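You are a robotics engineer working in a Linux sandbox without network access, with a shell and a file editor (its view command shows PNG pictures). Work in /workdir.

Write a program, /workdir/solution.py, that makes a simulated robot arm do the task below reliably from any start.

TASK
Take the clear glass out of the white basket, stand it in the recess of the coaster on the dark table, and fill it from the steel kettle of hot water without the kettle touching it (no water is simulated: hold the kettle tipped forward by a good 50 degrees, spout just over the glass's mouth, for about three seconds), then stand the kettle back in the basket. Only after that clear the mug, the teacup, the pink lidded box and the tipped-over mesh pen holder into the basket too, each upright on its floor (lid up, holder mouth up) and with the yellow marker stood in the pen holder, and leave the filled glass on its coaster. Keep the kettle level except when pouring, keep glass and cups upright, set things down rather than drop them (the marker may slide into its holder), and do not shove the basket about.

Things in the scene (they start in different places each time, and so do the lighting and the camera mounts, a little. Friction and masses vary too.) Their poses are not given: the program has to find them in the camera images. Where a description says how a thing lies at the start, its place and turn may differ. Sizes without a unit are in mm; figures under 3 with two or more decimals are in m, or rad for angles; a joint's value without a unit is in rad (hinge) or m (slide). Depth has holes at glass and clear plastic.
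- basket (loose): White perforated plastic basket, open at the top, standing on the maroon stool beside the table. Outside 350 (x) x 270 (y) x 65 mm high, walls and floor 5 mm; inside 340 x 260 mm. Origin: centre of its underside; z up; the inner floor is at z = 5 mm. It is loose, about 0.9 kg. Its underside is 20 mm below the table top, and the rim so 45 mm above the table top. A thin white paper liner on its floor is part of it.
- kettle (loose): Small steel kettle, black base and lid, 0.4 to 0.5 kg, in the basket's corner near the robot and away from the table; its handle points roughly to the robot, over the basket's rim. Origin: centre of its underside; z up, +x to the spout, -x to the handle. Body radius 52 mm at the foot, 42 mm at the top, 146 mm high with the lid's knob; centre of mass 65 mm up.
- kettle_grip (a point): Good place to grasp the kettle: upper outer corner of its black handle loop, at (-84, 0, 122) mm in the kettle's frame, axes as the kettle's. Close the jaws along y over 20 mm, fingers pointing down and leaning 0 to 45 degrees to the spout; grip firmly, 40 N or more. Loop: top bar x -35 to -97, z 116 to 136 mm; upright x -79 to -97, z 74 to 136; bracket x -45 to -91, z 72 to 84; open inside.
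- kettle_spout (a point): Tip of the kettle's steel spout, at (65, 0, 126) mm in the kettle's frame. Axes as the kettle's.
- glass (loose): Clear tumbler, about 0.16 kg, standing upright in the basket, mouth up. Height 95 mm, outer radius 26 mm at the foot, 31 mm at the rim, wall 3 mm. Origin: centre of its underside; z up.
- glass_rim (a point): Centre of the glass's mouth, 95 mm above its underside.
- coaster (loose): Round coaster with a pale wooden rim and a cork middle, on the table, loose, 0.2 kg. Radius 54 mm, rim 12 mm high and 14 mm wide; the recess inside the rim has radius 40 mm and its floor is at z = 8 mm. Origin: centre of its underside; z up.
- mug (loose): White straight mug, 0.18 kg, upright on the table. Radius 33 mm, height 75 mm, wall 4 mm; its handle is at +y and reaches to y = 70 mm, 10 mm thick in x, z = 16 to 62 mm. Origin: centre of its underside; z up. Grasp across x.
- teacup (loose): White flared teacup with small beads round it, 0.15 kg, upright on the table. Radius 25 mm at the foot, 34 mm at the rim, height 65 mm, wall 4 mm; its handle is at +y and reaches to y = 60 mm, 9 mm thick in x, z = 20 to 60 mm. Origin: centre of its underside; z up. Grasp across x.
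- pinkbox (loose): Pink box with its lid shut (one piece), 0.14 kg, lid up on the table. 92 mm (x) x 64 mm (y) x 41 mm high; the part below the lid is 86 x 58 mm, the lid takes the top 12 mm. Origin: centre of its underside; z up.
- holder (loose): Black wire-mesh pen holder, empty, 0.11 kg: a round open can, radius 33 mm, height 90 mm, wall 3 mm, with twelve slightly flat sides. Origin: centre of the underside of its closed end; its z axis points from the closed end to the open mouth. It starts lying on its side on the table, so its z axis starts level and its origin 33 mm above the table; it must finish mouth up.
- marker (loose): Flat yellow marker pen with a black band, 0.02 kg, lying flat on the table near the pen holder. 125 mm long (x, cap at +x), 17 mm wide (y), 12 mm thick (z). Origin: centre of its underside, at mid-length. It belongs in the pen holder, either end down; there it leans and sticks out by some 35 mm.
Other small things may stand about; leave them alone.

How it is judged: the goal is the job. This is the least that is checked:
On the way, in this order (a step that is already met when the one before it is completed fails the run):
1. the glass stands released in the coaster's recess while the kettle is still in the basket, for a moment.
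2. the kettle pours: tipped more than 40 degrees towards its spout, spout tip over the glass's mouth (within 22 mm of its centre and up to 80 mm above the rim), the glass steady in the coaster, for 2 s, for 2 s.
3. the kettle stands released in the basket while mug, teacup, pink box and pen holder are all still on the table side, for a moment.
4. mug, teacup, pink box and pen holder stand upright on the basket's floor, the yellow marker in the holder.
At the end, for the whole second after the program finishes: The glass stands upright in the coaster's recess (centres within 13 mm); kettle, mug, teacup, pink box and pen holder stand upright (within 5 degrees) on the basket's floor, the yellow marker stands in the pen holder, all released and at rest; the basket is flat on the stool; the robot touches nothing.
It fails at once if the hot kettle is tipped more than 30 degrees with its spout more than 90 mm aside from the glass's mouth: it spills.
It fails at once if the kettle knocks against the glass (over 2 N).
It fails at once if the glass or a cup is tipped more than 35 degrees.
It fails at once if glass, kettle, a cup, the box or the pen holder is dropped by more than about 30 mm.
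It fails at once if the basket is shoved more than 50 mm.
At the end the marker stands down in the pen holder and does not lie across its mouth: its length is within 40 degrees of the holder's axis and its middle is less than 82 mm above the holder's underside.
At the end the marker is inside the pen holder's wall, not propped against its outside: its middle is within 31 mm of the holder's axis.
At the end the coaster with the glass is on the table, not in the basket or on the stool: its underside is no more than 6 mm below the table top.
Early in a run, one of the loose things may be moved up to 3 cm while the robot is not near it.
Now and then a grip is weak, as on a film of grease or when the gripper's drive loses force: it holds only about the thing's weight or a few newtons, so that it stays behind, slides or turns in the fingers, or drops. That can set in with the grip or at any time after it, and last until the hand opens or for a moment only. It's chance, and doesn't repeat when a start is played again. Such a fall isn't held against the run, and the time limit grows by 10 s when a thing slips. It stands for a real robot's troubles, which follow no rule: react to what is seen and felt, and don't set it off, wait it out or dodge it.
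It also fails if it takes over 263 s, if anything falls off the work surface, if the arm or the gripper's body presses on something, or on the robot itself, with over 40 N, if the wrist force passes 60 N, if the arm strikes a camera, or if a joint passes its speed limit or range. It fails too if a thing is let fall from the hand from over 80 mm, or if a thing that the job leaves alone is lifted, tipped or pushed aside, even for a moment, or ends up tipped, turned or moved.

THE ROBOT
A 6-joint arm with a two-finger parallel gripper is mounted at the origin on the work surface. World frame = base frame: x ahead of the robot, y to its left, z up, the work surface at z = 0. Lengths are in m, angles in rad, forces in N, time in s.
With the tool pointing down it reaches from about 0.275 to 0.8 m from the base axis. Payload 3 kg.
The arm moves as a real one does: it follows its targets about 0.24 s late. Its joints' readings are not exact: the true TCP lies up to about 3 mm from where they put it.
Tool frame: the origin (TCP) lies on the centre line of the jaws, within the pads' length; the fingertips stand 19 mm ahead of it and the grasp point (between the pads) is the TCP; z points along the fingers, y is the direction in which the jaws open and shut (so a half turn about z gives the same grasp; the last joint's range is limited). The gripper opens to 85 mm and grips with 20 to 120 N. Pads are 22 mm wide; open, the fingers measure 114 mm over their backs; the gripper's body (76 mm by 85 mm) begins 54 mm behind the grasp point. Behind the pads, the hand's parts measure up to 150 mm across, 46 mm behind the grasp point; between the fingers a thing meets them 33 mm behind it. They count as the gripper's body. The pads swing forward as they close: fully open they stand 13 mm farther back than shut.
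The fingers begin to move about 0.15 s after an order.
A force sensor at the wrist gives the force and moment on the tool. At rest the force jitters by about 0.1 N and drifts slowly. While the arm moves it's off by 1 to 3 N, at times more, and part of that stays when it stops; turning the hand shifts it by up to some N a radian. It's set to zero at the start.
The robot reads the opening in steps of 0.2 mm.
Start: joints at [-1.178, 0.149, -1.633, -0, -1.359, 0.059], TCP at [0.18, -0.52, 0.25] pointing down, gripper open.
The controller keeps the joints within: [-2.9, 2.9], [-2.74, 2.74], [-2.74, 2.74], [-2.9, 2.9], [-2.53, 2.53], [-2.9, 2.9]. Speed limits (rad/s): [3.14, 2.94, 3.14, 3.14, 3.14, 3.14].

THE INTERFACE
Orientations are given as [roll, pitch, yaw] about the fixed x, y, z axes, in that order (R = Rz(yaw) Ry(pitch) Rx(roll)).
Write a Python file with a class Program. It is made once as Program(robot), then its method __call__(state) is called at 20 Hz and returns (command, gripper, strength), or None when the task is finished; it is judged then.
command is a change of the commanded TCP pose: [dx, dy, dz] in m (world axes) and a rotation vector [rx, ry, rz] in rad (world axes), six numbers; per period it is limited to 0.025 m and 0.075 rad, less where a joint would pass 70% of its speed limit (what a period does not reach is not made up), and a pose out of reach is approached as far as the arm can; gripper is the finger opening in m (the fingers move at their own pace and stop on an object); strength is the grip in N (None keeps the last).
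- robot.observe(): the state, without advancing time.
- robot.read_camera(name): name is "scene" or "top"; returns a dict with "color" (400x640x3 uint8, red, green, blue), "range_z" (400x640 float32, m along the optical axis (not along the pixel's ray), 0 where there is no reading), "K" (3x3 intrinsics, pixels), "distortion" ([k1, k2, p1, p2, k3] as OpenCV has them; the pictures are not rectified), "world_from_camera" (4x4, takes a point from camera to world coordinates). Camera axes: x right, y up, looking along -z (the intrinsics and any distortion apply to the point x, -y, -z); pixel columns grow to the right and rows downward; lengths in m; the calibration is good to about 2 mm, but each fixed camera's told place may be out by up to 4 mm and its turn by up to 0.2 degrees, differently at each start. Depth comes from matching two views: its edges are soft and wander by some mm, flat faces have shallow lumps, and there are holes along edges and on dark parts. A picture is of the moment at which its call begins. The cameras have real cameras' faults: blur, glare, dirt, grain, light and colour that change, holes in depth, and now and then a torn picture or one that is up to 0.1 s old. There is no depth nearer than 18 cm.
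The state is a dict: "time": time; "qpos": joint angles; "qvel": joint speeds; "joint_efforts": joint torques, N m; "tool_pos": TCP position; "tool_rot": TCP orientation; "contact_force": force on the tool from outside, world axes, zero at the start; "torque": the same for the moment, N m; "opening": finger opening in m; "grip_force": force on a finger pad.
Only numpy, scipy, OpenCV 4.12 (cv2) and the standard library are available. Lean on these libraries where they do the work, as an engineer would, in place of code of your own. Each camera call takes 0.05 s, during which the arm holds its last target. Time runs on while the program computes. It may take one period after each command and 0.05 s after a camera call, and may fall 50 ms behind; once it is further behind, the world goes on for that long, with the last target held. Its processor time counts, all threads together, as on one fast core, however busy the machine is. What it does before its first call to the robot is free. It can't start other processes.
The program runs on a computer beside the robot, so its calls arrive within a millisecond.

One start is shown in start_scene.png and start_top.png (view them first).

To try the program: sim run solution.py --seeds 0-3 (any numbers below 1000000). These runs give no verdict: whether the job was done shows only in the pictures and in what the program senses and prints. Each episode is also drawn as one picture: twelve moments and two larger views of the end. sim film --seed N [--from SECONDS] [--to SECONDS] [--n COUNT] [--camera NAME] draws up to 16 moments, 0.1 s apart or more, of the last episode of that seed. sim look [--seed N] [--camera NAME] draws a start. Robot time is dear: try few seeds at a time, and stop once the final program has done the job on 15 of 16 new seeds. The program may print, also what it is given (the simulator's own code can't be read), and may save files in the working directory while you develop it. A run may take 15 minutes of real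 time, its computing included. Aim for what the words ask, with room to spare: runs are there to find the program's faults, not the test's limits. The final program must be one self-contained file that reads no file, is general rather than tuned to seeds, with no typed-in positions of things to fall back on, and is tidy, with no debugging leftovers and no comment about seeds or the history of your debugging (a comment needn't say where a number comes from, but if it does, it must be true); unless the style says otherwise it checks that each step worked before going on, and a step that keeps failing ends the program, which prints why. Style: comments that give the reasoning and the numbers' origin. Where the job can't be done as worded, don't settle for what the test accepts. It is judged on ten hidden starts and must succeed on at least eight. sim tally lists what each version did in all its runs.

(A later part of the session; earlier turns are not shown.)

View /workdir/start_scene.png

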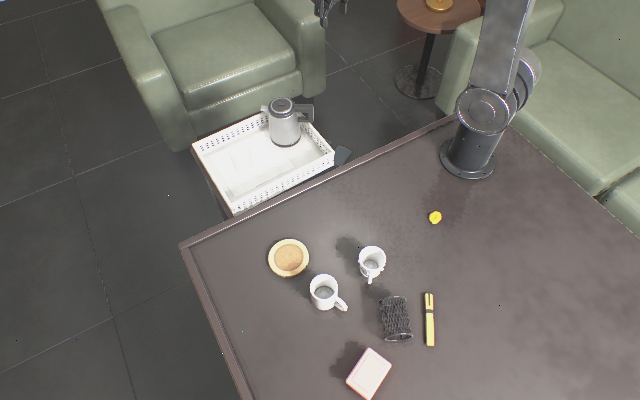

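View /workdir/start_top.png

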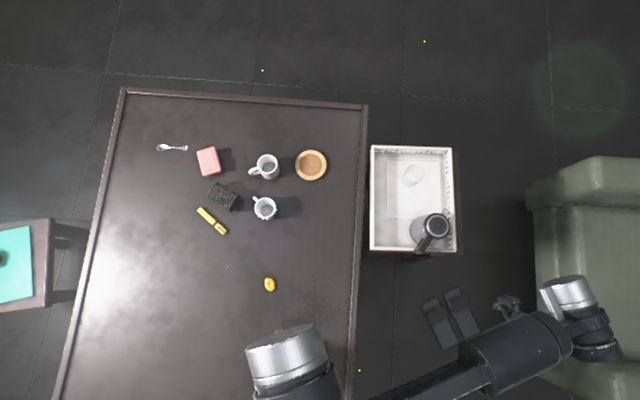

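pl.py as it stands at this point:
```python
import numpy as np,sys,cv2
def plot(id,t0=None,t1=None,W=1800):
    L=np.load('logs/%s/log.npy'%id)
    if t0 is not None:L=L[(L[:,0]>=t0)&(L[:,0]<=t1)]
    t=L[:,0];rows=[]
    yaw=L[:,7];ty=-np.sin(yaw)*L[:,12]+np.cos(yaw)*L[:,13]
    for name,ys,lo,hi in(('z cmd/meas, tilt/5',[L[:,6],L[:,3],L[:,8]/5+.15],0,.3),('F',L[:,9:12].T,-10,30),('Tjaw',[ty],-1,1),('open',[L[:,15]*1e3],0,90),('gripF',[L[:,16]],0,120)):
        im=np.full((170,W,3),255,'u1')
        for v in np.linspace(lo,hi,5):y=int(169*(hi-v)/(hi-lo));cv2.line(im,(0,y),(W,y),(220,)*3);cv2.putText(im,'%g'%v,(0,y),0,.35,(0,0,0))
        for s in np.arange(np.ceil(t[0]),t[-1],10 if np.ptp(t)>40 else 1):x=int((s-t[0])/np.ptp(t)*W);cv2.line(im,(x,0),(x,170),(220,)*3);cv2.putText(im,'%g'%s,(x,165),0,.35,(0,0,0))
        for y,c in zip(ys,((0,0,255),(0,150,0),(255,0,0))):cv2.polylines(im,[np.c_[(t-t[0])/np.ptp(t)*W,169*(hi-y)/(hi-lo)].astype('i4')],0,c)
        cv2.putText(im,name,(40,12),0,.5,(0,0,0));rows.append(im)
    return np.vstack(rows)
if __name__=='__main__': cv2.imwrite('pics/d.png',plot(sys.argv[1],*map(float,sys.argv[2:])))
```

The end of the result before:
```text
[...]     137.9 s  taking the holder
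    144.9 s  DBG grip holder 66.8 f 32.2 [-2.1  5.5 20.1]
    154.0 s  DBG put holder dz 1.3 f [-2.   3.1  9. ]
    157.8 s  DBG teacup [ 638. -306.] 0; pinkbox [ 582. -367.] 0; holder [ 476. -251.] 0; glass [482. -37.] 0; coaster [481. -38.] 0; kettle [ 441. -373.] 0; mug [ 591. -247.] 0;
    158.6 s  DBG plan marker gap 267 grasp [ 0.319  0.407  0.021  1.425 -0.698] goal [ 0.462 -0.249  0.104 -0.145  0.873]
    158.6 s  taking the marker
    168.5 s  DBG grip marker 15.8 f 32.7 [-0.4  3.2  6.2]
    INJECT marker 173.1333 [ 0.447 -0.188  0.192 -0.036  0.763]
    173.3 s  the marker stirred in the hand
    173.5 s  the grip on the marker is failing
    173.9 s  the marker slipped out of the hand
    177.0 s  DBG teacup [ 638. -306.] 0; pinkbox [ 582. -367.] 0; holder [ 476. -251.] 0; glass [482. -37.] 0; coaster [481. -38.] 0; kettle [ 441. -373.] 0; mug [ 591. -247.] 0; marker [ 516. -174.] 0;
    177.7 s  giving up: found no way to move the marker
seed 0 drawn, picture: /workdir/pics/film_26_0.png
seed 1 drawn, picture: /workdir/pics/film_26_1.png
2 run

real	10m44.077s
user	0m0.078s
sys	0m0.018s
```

View /workdir/pics/film_26_1.png

```bash
cd /workdir; python3 -c "
from pl import *
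cv2.imwrite('pics/d.png',np.vstack([plot('727533_223883',90,104),plot('727533_223883',113,119)]))"; sim film --seed 0 --from 91 --to 104 --n 9
```

View /workdir/pics/d.png

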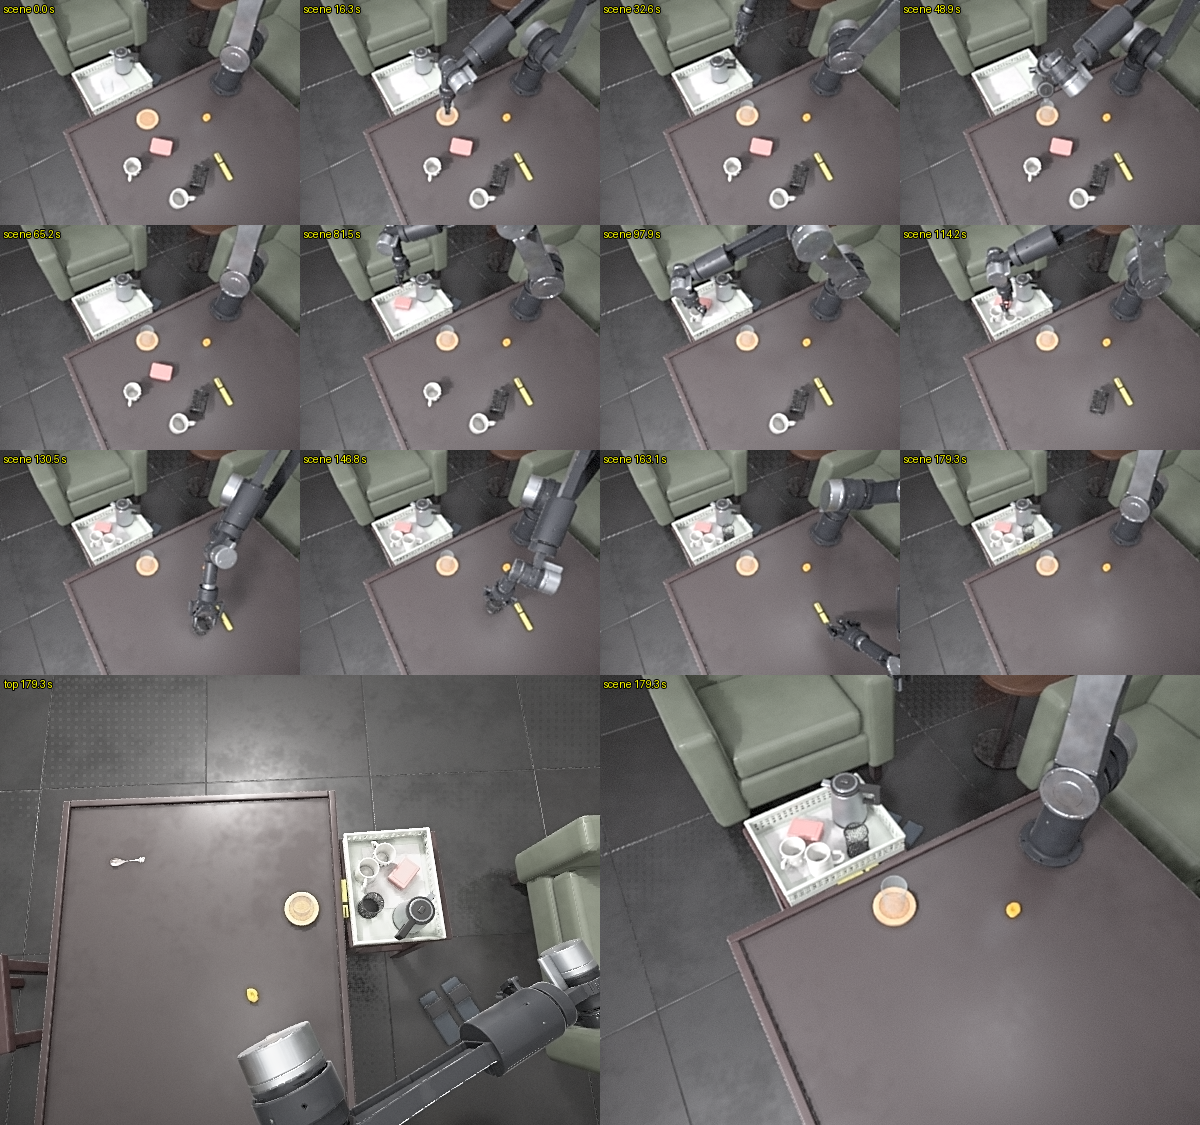

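```text
picture: /workdir/pics/part_2_0.png
```

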